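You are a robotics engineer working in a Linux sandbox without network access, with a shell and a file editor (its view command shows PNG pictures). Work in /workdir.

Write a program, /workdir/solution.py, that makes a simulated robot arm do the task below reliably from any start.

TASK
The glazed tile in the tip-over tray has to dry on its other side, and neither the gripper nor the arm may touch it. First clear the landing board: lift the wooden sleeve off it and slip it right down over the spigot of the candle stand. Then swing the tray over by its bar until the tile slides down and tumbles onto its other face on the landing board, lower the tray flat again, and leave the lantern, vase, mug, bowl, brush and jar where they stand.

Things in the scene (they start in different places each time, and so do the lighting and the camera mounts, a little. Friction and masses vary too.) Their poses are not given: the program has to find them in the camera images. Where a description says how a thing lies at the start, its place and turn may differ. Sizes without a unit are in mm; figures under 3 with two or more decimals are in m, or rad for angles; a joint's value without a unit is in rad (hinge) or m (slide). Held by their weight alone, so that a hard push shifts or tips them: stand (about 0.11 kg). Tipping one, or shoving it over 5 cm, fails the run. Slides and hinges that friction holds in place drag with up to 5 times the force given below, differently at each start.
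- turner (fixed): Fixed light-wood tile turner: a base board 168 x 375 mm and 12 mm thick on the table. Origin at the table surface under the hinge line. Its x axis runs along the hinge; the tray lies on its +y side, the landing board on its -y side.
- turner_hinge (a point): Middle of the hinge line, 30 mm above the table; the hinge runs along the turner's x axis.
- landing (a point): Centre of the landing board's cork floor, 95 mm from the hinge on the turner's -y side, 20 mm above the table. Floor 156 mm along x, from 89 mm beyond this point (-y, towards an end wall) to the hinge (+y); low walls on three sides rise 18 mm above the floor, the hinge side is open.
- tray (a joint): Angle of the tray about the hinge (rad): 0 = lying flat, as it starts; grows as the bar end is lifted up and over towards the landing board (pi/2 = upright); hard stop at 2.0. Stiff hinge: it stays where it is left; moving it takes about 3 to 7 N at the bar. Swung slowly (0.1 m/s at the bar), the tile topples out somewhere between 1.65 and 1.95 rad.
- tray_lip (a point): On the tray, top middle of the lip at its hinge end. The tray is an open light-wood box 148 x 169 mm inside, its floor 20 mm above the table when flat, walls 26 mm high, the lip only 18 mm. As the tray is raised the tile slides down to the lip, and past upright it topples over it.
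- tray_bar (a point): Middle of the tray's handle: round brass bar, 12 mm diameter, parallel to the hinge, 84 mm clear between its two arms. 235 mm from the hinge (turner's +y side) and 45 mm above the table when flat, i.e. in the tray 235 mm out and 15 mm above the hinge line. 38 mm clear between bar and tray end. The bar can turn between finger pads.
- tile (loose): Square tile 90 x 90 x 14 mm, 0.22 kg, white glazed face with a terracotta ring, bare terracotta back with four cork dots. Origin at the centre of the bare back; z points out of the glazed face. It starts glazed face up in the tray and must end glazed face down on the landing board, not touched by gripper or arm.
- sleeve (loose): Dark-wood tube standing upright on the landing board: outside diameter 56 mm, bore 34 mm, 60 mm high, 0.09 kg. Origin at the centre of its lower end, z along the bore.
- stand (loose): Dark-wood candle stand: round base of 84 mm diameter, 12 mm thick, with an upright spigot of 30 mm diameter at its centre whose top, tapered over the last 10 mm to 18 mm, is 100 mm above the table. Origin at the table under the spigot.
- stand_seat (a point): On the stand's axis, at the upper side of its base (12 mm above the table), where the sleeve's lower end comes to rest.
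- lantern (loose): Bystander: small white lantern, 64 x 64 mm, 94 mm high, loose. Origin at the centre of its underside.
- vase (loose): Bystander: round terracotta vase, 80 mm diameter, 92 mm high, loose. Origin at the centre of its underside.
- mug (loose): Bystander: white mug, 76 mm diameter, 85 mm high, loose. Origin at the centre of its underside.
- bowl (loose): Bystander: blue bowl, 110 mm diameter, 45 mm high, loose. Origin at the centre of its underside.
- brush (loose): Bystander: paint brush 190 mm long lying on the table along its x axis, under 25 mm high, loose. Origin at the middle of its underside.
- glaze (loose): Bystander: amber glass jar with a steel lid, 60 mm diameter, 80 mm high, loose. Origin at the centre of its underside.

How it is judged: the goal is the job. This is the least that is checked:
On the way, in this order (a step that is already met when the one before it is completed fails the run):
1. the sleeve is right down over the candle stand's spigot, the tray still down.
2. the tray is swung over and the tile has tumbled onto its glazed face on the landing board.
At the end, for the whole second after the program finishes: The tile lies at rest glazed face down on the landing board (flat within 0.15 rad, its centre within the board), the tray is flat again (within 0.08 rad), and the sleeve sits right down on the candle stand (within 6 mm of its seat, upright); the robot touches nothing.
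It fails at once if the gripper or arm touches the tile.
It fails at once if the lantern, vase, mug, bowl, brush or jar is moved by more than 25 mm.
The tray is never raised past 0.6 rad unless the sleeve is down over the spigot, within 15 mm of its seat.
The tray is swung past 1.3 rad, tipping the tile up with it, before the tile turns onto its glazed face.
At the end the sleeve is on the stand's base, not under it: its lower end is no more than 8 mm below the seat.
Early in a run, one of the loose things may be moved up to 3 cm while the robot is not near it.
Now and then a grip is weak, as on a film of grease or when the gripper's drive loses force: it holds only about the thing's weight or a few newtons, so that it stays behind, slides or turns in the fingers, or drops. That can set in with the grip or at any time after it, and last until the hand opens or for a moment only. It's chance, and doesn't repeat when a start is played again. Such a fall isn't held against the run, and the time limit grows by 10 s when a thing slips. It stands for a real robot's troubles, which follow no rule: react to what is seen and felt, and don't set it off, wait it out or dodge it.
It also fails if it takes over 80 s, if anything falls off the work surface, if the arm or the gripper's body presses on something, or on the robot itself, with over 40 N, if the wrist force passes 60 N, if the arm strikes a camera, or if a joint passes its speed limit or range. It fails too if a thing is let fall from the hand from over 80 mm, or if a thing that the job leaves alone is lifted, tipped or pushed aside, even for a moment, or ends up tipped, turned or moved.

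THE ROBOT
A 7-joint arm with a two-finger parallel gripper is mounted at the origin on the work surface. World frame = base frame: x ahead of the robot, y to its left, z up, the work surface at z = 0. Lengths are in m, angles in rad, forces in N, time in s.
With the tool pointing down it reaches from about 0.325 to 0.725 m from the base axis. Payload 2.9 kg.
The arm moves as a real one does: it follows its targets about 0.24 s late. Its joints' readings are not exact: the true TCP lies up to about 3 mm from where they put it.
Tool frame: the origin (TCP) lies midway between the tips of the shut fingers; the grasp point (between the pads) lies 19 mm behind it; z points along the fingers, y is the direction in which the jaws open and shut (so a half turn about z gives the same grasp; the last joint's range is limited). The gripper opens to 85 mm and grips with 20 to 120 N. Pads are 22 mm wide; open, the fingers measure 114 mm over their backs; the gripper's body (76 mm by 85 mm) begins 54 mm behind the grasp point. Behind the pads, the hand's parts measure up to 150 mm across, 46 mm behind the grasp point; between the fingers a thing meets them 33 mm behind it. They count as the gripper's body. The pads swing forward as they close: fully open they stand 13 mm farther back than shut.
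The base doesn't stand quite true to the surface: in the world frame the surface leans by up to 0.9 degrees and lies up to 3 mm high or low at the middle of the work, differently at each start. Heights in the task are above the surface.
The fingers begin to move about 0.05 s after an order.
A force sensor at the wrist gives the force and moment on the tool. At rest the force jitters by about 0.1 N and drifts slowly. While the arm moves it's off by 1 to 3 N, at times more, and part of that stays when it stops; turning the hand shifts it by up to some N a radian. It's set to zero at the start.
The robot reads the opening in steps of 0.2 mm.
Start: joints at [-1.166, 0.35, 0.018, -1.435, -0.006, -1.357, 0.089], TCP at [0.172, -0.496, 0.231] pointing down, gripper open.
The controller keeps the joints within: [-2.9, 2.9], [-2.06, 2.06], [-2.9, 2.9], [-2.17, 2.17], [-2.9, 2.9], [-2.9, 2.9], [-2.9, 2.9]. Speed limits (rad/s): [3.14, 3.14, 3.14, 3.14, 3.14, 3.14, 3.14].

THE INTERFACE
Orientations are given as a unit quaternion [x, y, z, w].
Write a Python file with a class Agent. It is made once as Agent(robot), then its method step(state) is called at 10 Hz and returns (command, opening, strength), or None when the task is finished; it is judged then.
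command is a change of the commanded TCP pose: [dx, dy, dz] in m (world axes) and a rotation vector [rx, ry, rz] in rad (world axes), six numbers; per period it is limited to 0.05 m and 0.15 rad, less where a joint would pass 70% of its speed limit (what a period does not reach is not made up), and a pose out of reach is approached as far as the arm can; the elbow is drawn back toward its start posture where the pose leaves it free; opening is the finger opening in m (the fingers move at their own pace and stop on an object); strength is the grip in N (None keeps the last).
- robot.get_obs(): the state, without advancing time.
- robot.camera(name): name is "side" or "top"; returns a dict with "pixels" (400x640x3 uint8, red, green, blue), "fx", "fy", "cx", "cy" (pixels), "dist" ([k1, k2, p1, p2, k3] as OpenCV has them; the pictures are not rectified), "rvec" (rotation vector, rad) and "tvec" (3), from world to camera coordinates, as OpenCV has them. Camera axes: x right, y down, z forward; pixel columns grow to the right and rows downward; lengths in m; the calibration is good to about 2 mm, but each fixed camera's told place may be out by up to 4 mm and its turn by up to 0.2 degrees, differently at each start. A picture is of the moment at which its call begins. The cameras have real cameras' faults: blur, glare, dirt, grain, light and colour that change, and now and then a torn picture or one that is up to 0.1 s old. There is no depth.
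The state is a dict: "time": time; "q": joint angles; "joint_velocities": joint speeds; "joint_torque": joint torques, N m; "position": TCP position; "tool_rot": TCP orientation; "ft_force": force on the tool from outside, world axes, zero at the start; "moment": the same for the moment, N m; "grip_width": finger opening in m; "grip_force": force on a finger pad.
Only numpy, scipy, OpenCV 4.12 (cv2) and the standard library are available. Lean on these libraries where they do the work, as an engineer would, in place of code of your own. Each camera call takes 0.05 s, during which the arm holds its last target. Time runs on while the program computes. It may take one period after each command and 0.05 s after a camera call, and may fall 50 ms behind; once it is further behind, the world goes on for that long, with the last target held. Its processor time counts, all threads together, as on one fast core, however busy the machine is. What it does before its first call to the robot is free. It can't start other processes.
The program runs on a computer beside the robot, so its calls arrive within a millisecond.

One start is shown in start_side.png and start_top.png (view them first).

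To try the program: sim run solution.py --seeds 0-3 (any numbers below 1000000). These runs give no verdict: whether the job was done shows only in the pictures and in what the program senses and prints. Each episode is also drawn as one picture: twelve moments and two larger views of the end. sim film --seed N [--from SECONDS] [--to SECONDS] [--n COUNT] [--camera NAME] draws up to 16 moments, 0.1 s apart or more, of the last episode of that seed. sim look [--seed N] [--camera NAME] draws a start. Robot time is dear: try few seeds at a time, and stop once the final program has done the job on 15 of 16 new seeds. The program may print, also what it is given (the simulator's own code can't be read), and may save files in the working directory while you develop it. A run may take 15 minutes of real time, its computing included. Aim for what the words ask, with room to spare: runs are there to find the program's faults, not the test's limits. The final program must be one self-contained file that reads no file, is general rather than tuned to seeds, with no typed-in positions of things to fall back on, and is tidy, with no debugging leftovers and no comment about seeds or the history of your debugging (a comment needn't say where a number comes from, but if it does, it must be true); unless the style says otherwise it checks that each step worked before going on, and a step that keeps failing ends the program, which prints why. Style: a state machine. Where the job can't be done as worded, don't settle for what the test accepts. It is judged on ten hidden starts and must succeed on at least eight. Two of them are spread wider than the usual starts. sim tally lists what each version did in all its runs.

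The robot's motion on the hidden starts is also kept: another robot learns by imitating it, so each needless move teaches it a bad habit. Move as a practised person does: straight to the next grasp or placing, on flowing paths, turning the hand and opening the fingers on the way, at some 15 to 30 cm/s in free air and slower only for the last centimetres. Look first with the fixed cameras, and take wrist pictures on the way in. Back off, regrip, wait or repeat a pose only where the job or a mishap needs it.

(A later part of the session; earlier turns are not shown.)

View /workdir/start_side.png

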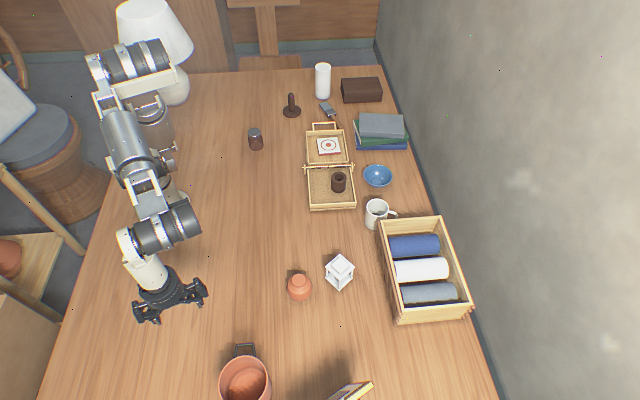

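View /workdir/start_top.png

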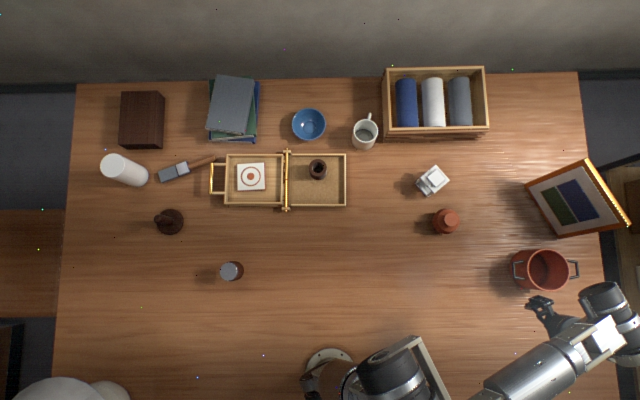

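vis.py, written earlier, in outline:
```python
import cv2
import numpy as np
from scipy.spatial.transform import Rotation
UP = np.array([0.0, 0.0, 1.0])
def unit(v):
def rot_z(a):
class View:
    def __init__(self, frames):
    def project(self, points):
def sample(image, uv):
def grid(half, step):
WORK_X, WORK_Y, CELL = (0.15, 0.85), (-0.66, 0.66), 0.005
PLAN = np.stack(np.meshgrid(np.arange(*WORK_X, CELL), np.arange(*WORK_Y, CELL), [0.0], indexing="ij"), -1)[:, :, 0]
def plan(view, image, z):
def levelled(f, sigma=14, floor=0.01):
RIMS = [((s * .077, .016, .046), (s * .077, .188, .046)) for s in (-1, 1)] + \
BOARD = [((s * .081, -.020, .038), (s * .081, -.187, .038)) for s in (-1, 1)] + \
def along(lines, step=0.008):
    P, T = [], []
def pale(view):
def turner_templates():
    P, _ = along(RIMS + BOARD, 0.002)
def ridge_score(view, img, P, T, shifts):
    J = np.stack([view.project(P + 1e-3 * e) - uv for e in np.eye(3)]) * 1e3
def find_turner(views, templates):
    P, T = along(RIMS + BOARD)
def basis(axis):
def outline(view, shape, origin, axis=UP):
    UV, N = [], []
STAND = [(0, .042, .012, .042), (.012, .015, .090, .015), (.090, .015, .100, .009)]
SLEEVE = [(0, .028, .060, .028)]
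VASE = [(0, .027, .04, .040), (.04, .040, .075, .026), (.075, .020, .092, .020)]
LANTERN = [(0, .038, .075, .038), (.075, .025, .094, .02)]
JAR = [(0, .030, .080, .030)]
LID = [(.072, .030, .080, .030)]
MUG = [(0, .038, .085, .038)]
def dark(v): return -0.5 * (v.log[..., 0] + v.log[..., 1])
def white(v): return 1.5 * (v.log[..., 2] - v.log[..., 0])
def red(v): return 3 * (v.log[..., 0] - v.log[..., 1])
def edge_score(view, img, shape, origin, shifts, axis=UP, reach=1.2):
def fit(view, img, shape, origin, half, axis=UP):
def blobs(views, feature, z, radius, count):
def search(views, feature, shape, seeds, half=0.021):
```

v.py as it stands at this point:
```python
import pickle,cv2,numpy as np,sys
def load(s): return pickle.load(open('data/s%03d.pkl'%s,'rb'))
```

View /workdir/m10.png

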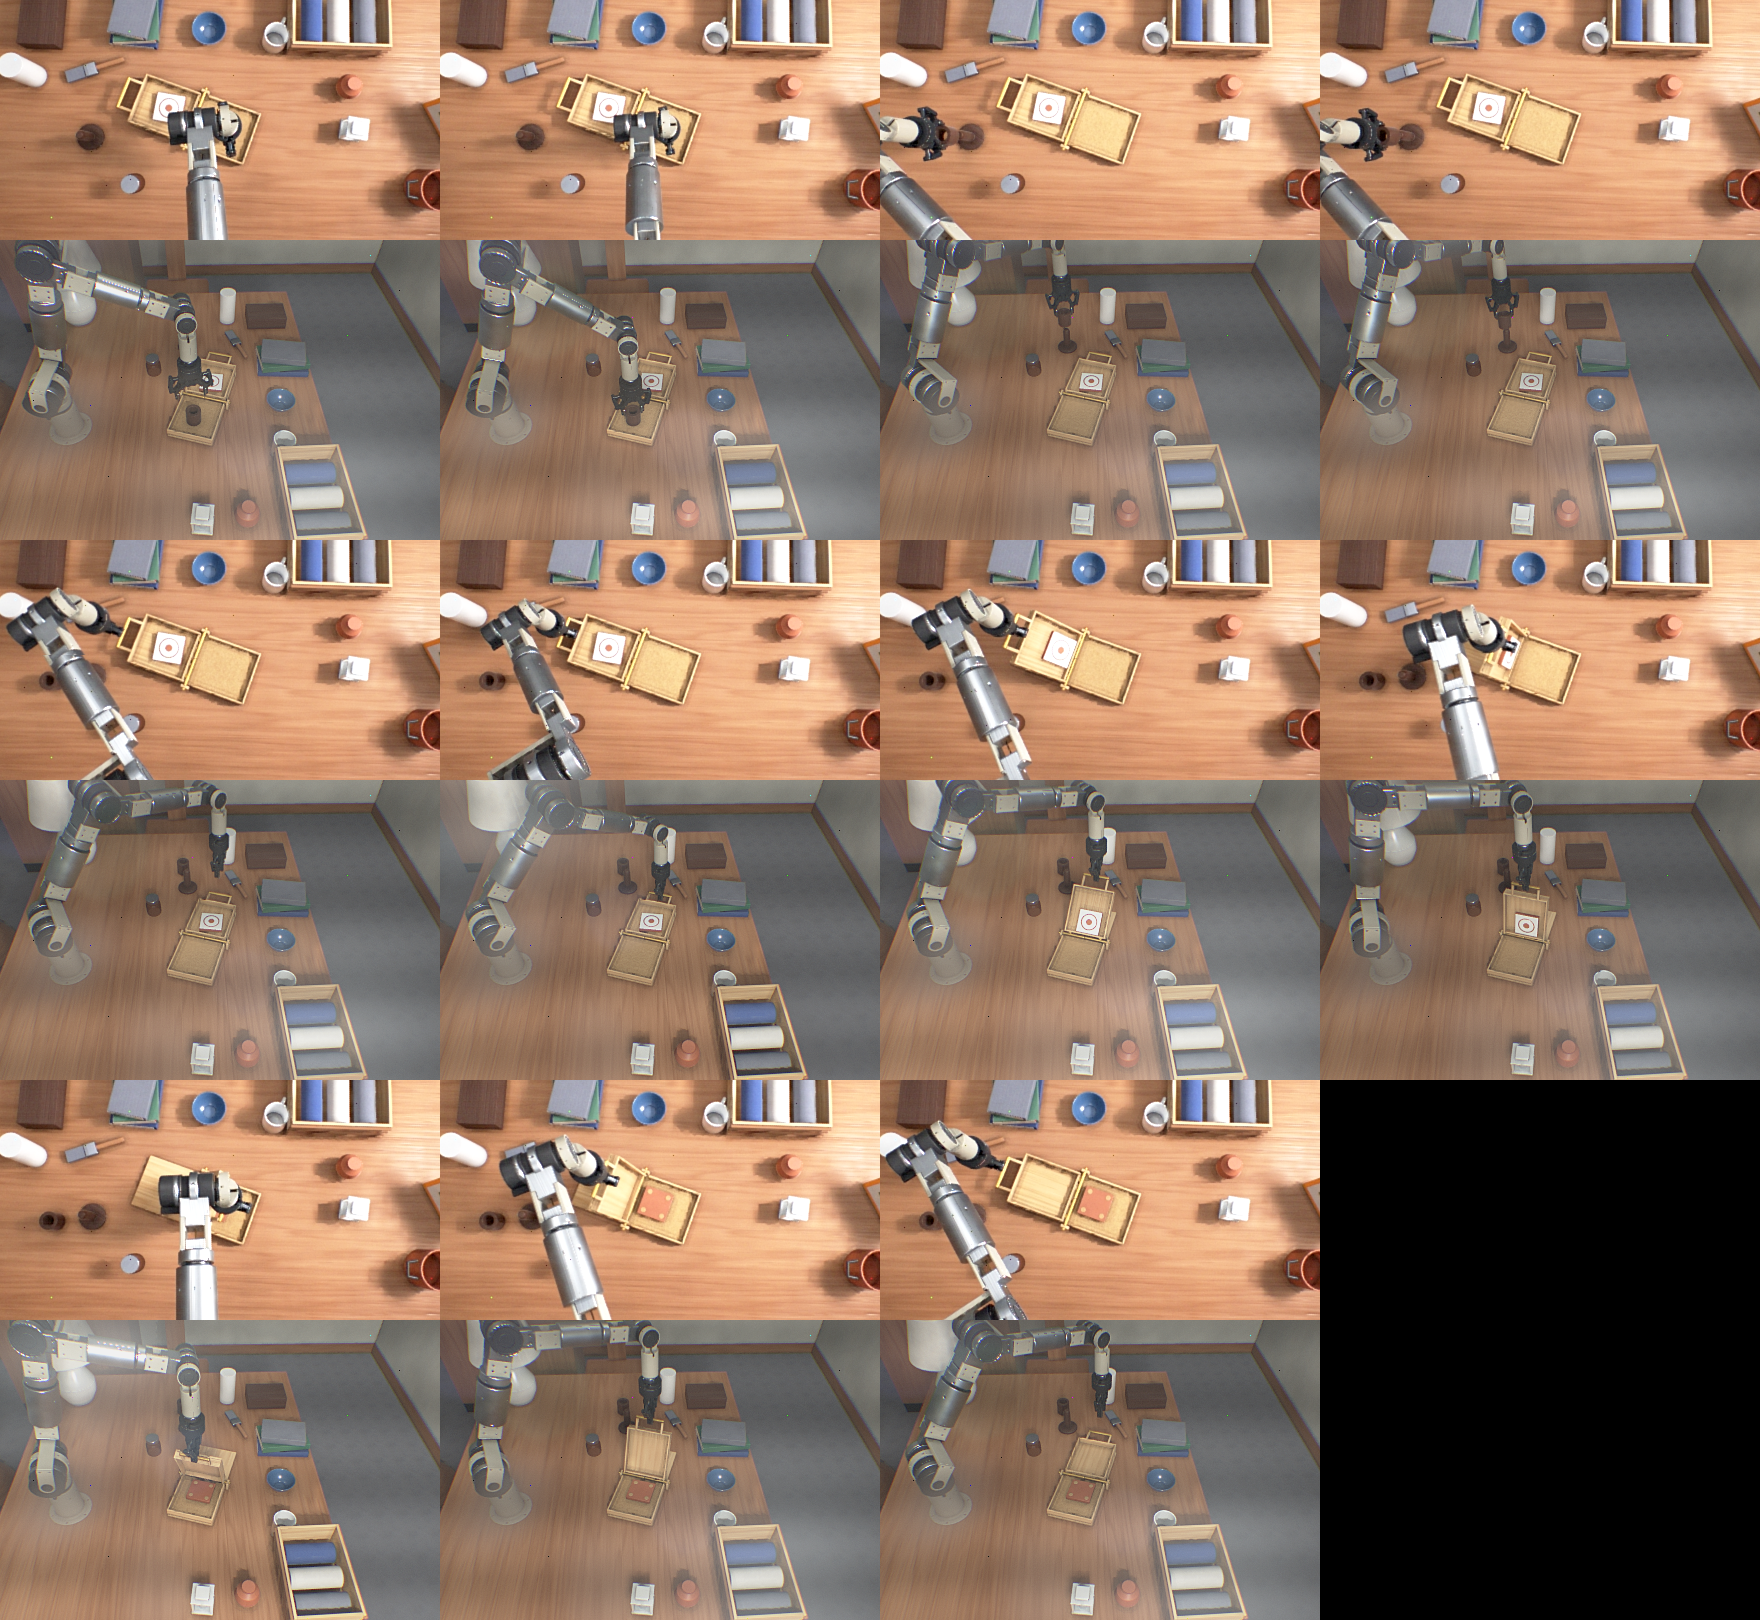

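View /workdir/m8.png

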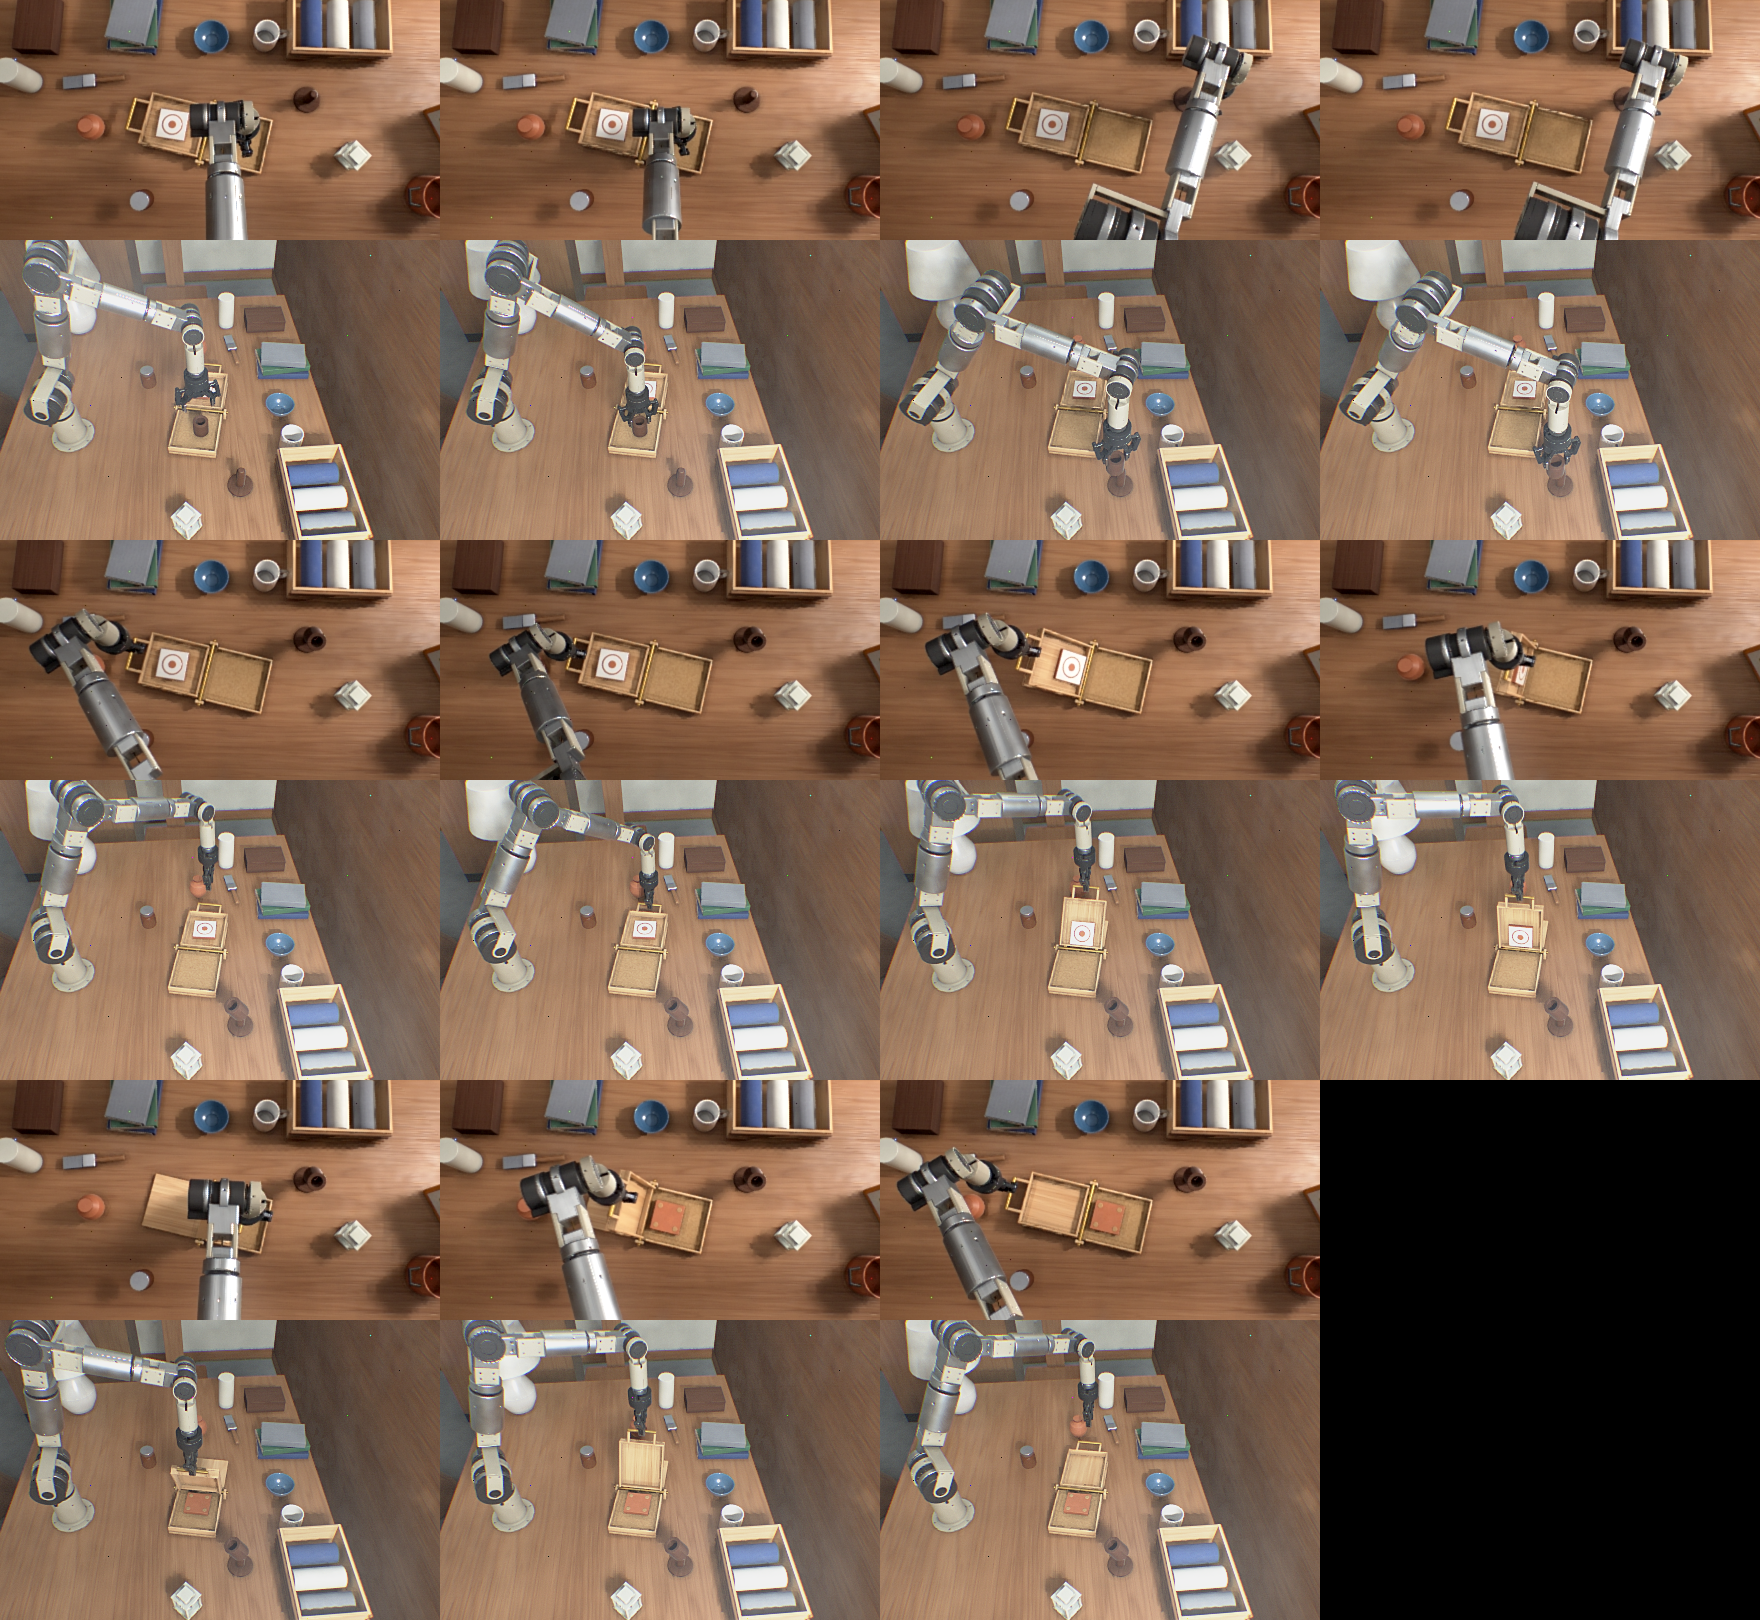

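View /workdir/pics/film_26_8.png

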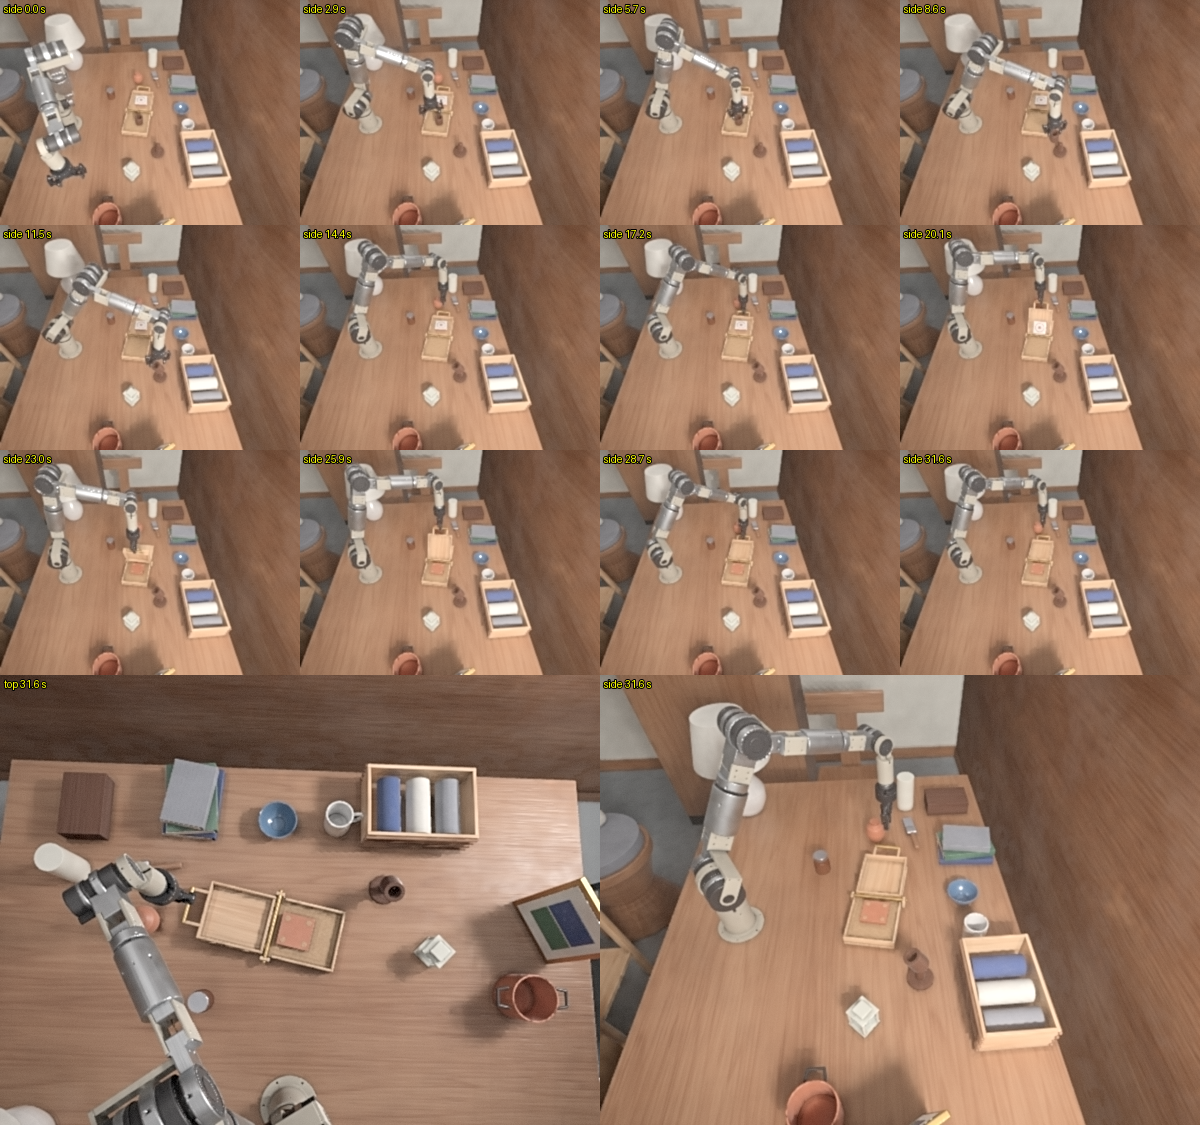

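```bash
cd /workdir; cat > z.py <<'E'
import pickle; from vis import *
from scipy.spatial.transform import Rotation as Ro
rows=[]
for n in (10,8):
  L,P,I=pickle.load(open(f'data/e{n}.pkl','rb')); sl,sd=I[2:]; print(sl,sd)
  for c in (0,1):
    row=[]
    for k,p in ((1,sl),(2,sd),(3,sd),(4,sd)):
      V=View([P[k][2][c]]); u=V.project(p+.08*UP).astype(int); st=P[k][1]
      im=cv2.resize(cv2.getRectSubPix(P[k][2][c]['pixels'],(64,64),tuple(map(float,u)))[...,::-1],None,fx=7,fy=7,interpolation=cv2.INTER_CUBIC)
      im=cv2.normalize(im,None,0,255,cv2.NORM_MINMAX)
      for sh,o,col in ((STAND,sd,(0,255,0)),(SLEEVE,st['position']-.04*UP,(255,255,0))):
        for q in outline(V,sh,o)[0]: cv2.circle(im,tuple(((q-u+32)*7).astype(int)),1,col,-1)
      row.append(im)
      if c==0: print(Ro.from_quat(st['tool_rot']).as_matrix()[:,2].round(3))
    rows.append(np.hstack(row))
cv2.imwrite('m.png',np.vstack(rows))
E
python3 z.py
```

View /workdir/m.png

```text
[4.52491365e-01 1.97709685e-04 2.00000000e-02] [0.423   0.45075 0.     ]
[-0.004 -0.    -1.   ]
[ 0.001 -0.001 -1.   ]
[ 0.005  0.011 -1.   ]
[ 0.003  0.004 -1.   ]
[ 0.46999839 -0.03679902  0.02      ] [ 0.572    -0.258375  0.      ]
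[-0.002 -0.004 -1.   ]
[ 0.    -0.003 -1.   ]
[ 0.004 -0.022 -1.   ]
[ 0.003 -0.002 -1.   ]
```

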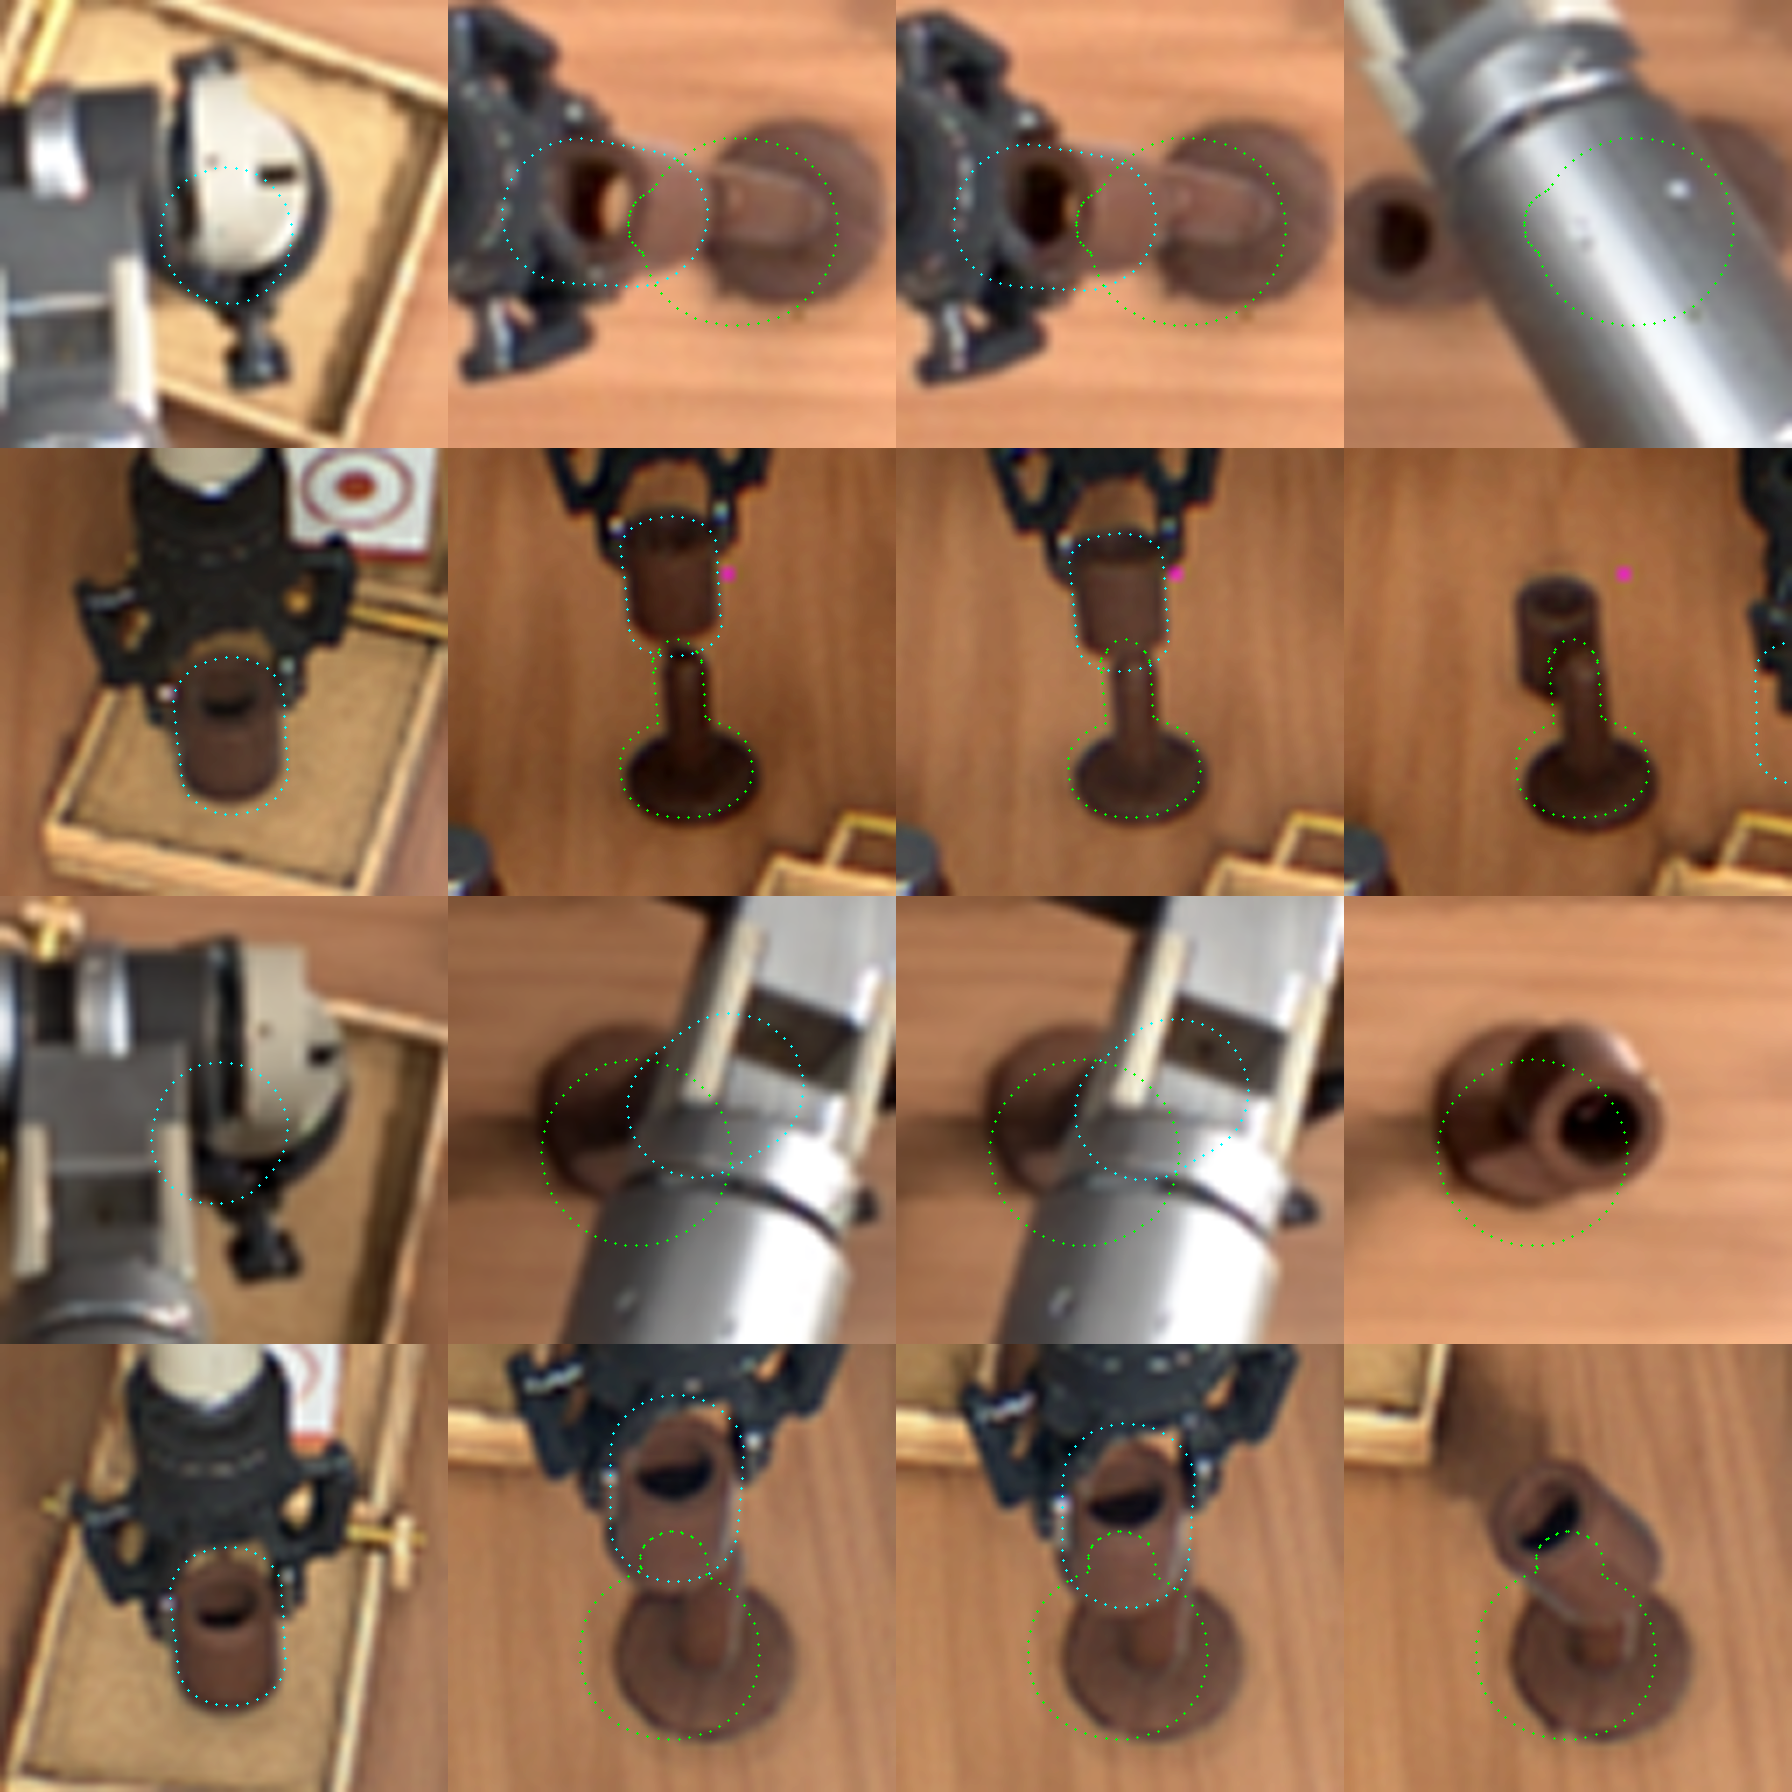

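```bash
cd /workdir; cat > t4.py <<'E'
from v import *; from vis import *; import time
RES=pickle.load(open('tur.pkl','rb')); rows=[]
for s in range(24):
  d=load(s); V=[View(d[c][:3]) for c in('top','side')]
  c,yaw,_=RES[s][0]; R=rot_z(yaw)
  def off(P): 
    q=(P-c)@R; return P[((abs(q[:,0])>.1)|(abs(q[:,1]-.02)>.22))&(np.hypot(P[:,0],P[:,1])>.3)&(np.hypot(P[:,0],P[:,1])<.82)]
  st=search(V,dark,STAND,off(blobs(V,dark,.01,.042,60))[:14])[0][1]
  va=search(V,red,VASE,off(blobs(V,red,.045,.04,40))[:6])
  la=search(V,white,LANTERN,off(blobs(V,white,.045,.04,40))[:8])
  ja=search(V,white,LID,off(blobs(V,white,.08,.03,40))[:8])
  O=[va[0],ja[0]]+[l for l in la if l[0]>.33]
  bar=c+R@[0,.235,0]
  nb=min([o[1] for o in O]+[st],key=lambda p:np.linalg.norm(p-bar)); ns=min([o[1] for o in O],key=lambda p:np.linalg.norm(p-st))
  torn=[]
  for cam in('top','side'):
    F=[cv2.GaussianBlur(np.log(f['pixels'][...,1]+10.),(0,0),1.5) for f in d[cam]]; F=[f-cv2.GaussianBlur(f,(0,0),8) for f in F]; m=np.median(F,0); torn+=[int(1000*np.abs(f-m).mean()) for f in F]
  print(s,'va %.2f/%.2f ja %.2f/%.2f'%(va[0][0],va[1][0],ja[0][0],ja[1][0]),[round(float(a[0]),2) for a in la[:5]],'bar',(((nb-bar)@R)[:2]*1e3).round(),'stand',((ns-st)[:2]*1e3).round(),torn)
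  im=V[0].rgb.astype('uint8')[...,::-1].copy()
  for sh,p,col in [(STAND,st,(0,255,0)),(VASE,va[0][1],(255,0,0)),(LID,ja[0][1],(255,0,255))]+[(LANTERN,l[1],(0,0,255)) for l in O[2:]]:
    for u in outline(V[0],sh,p)[0]: cv2.circle(im,tuple(u.round().astype(int)),0,col)
  rows.append(im[100:320,100:530])
cv2.imwrite('m.png',np.vstack([np.hstack(rows[i:i+4]) for i in range(0,24,4)]))
P,T=along(RIMS)
for n in (8,10):
  L,Pi,I=pickle.load(open(f'data/e{n}.pkl','rb'))
  for tag,st,cams in Pi[4:]:
    A=np.arange(0,2.01,.02); S=[]
    for k in(0,1):
      v=View([cams[k]]); c,yaw,_=RES[n][k]; img=pale(v); s=[]
      for a in A:
        Q=rot_z(yaw)@Rotation.from_rotvec([a,0,0]).as_matrix()
        s.append(ridge_score(v,img,(P-.03*UP)@Q.T+c+.03*UP,T@Q.T,np.zeros((1,3)))[0])
      S.append(s)
    S=np.array(S); q=(st['position']+.019*UP-I[0]-.03*UP)@rot_z(I[1]); t=S.sum(0); a=A[t.argmax()]
    print(n,tag,'hand %.2f'%(np.arctan2(q[2],q[1])-.064),A[S.argmax(1)],S.max(1).round(2),a,t.max().round(2),t[abs(A-a)>.1].max().round(2))
E
python3 t4.py
cat > e2.py <<'E'
import numpy as np,pickle
from scipy.spatial.transform import Rotation
def hand(j):
    y=-np.array([np.cos(j),np.sin(j),0]); z=np.array([0,0,-1.])
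    return Rotation.from_matrix(np.c_[np.cross(y,z),y,z])
class Agent:
    def __init__(s,robot): s.g=s.run(); s.p=None; s.log=[]
    def step(s,st):
        s.st=st; s.log.append(st)
        if s.p is None: s.p=st['position'].copy(); s.R=Rotation.from_quat(st['tool_rot'])
        try: p,R=next(s.g)
        except StopIteration: pickle.dump(s.log,open('/workdir/data/kin.pkl','wb')); return None
        c=np.r_[p-s.p,(R*s.R.inv()).as_rotvec()]; s.p,s.R=p,R
        return c,.085,40
    def go(s,p,R):
        p=np.array(p);p0,R0=s.p,s.R; w=(R*R0.inv()).as_rotvec(); n=int(max(np.linalg.norm(p-p0)/.25,np.linalg.norm(w)/.8)*10)+3
        for i in range(n):
            u=(i+1)/n; u=u*u*(3-2*u); yield p0+u*(p-p0),Rotation.from_rotvec(w*u)*R0
        for i in range(6): yield s.p,s.R
        r=Rotation.from_quat(s.st['tool_rot']); print(p,s.st['position'].round(3),(r*R.inv()).as_rotvec().round(3),s.st['q'].round(2))
        s.p=s.st['position'].copy(); s.R=r
    def run(s):
        yield from s.go([.5,0,.2],hand(.3))
        yield from s.go([.85,0,.2],hand(.3))
        yield from s.go([.5,0,.2],hand(1.57))
        for w,j in(([0,-.78,0],1.57),([0,.78,0],1.57),([.78,0,0],0),([-.78,0,0],0)):
            yield from s.go([.5,0,.2],Rotation.from_rotvec(w)*hand(j))
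E
sim run e2.py --seeds 0
```

View /workdir/m.png

```text
0 va 0.51/0.24 ja 0.74/0.38 [0.58, 0.54, 0.32, 0.25, 0.18] bar [-159.  -19.] stand [-101.   19.] [0, 0, 0, 0, 1, 1, 1, 1]
1 va 0.51/0.25 ja 0.75/0.46 [0.58, 0.56, 0.3, 0.25, 0.24] bar [131.  34.] stand [-52. 151.] [1, 1, 2, 0, 3, 2, 2, 3]
2 va 0.60/0.22 ja 0.75/0.46 [0.58, 0.45, 0.31, 0.23, 0.22] bar [234.  20.] stand [-185.  -27.] [13, 13, 13, 13, 1, 1, 1, 1]
3 va 0.59/0.20 ja 0.72/0.41 [0.58, 0.46, 0.4, 0.22, 0.21] bar [-112.   19.] stand [110.  17.] [3, 5, 3, 3, 2, 2, 2, 2]
4 va 0.62/0.28 ja 0.72/0.41 [0.59, 0.29, 0.27, 0.23, 0.16] bar [-292.   91.] stand [-105.  -10.] [2, 1, 1, 2, 12, 11, 11, 11]
5 va 0.57/0.31 ja 0.74/0.42 [0.55, 0.5, 0.45, 0.26, 0.24] bar [-30. 120.] stand [115. -47.] [0, 1, 0, 0, 2, 4, 3, 2]
6 va 0.44/0.30 ja 0.73/0.40 [0.51, 0.37, 0.34, 0.29, 0.23] bar [-46. 121.] stand [ 4. -4.] [13, 13, 13, 14, 6, 4, 4, 6]
7 va 0.57/0.26 ja 0.74/0.42 [0.52, 0.49, 0.42, 0.25, 0.23] bar [-159.   37.] stand [134.  81.] [1, 0, 2, 0, 2, 1, 3, 2]
8 va 0.60/0.26 ja 0.75/0.42 [0.54, 0.5, 0.43, 0.26, 0.2] bar [-68. 109.] stand [-156. -124.] [4, 4, 3, 5, 2, 2, 2, 2]
9 va 0.38/0.26 ja 0.68/0.38 [0.55, 0.47, 0.45, 0.25, 0.22] bar [-117.    7.] stand [-39.  94.] [13, 13, 13, 14, 1, 1, 1, 2]
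10 va 0.56/0.29 ja 0.66/0.42 [0.49, 0.45, 0.45, 0.3, 0.27] bar [-182.   77.] stand [-130. -172.] [3, 2, 3, 2, 7, 5, 5, 8]
11 va 0.49/0.25 ja 0.66/0.42 [0.53, 0.49, 0.27, 0.23, 0.23] bar [ 203. -157.] stand [-113.   87.] [11, 8, 8, 12, 20, 13, 13, 19]
12 va 0.33/0.29 ja 0.75/0.42 [0.56, 0.55, 0.43, 0.36, 0.23] bar [-100.   59.] stand [-3. -2.] [3, 3, 3, 3, 9, 7, 6, 10]
13 va 0.60/0.25 ja 0.71/0.45 [0.54, 0.51, 0.37, 0.32, 0.26] bar [-138.   33.] stand [-298.  -37.] [10, 10, 10, 10, 1, 1, 1, 1]
14 va 0.63/0.25 ja 0.69/0.45 [0.52, 0.45, 0.41, 0.29, 0.26] bar [ 57. 184.] stand [131. -21.] [8, 6, 6, 8, 3, 2, 2, 2]
15 va 0.54/0.29 ja 0.74/0.44 [0.56, 0.51, 0.44, 0.28, 0.24] bar [-104.  137.] stand [-267. -274.] [2, 2, 2, 2, 2, 2, 1, 2]
16 va 0.55/0.29 ja 0.75/0.44 [0.6, 0.53, 0.42, 0.24, 0.24] bar [-81. 146.] stand [124.  29.] [11, 11, 11, 11, 2, 3, 2, 2]
17 va 0.57/0.24 ja 0.71/0.35 [0.55, 0.47, 0.24, 0.22, 0.18] bar [-75. 124.] stand [-118. -276.] [2, 1, 1, 2, 9, 9, 9, 9]
18 va 0.44/0.24 ja 0.72/0.40 [0.55, 0.45, 0.24, 0.23, 0.19] bar [-158.  109.] stand [249.  45.] [1, 8, 1, 2, 1, 1, 2, 1]
19 va 0.60/0.22 ja 0.75/0.37 [0.52, 0.47, 0.4, 0.35, 0.25] bar [165. -76.] stand [ 0. -4.] [0, 0, 0, 0, 1, 1, 1, 1]
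20 va 0.60/0.18 ja 0.71/0.45 [0.48, 0.47, 0.44, 0.25, 0.24] bar [-198.  149.] stand [-182.   31.] [12, 9, 9, 11, 1, 1, 1, 1]
21 va 0.62/0.22 ja 0.72/0.33 [0.55, 0.49, 0.37, 0.23, 0.22] bar [159.  61.] stand [-225.  -62.] [1, 1, 1, 1, 8, 8, 8, 7]
22 va 0.57/0.24 ja 0.75/0.35 [0.54, 0.5, 0.4, 0.24, 0.2] bar [-156.   31.] stand [-228. -167.] [8, 5, 6, 8, 1, 1, 1, 1]
23 va 0.65/0.25 ja 0.75/0.37 [0.56, 0.45, 0.3, 0.23, 0.23] bar [-54. 110.] stand [-95.  66.] [0, 0, 1, 0, 3, 2, 2, 2]
8 tobar hand 0.49 [0. 0.] [0.63 0.53] 0.0 1.16 0.71
8 cbar hand 0.01 [0. 0.] [0.65 0.51] 0.0 1.16 0.77
8 sw0.89 hand 0.70 [0.68 0.74] [0.56 0.53] 0.68 1.08 0.88
8 sw1.55 hand 1.35 [1.34 1.32] [0.32 0.46] 1.34 0.77 0.49
8 sw1.95 hand 1.92 [0.52 1.92] [0.14 0.28] 1.92 0.31 0.18
8 sw0.96 hand 1.18 [1.54 1.14] [0.38 0.5 ] 1.18 0.8 0.47
8 end hand 0.47 [0.02 0.04] [0.62 0.56] 0.04 1.18 0.75
10 tobar hand 0.46 [0. 0.] [0.66 0.46] 0.0 1.12 0.48
10 cbar hand -0.00 [0. 0.] [0.65 0.45] 0.0 1.1 0.51
10 sw0.89 hand 0.70 [0.7  0.72] [0.59 0.48] 0.7000000000000001 1.07 0.69
10 sw1.55 hand 1.36 [1.36 1.36] [0.38 0.4 ] 1.36 0.77 0.33
10 sw1.95 hand 1.93 [0.   1.92] [0.22 0.13] 0.0 0.25 0.17
10 sw0.96 hand 1.17 [1.18 1.12] [0.49 0.46] 1.16 0.8 0.43
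10 end hand 0.46 [0.02 0.04] [0.67 0.48] 0.04 1.15 0.52
seed 0: ran (19.2 s)
  peaks (forces smoothed over 0.04 s; joint_speed as a share of its limit): {'wrist_N': 1.94, 'joint_speed': 0.66}
  printed:
    [0.5 0.  0.2] [ 0.496 -0.005  0.206] [-0.015  0.002 -0.004] [-0.11  0.26  0.25 -1.62 -0.08 -1.27  1.43]
    [0.85 0.   0.2 ] [0.774 0.019 0.188] [-0.033 -0.002  0.075] [-0.13  1.15  1.54 -0.3  -1.44 -1.97  1.38]
    [0.5 0.  0.2] [ 0.497 -0.003  0.198] [-0.002  0.014  0.014] [-0.86  0.27  1.2  -1.77 -0.26 -1.29  0.38]
    [0.5 0.  0.2] [0.504 0.005 0.205] [ 0.013  0.117 -0.009] [ 0.38 -0.02 -0.23 -2.17 -0.28 -0.34  0.4 ]
    [0.5 0.  0.2] [ 0.5   -0.001  0.199] [-0.003 -0.003 -0.003] [ 0.01  0.9   0.12 -0.83 -0.01 -2.19  0.13]
    [0.5 0.  0.2] [0.501 0.004 0.201] [0.005 0.    0.005] [-0.38  0.49  0.04 -1.47  0.71 -1.52  1.06]
    [0.5 0.  0.2] [ 0.498 -0.005  0.199] [-0.004 -0.004 -0.002] [ 0.55  0.51 -0.11 -1.63 -0.65 -1.43  2.26]
seed 0 drawn, picture: /workdir/pics/film_27_0.png
1 run
```

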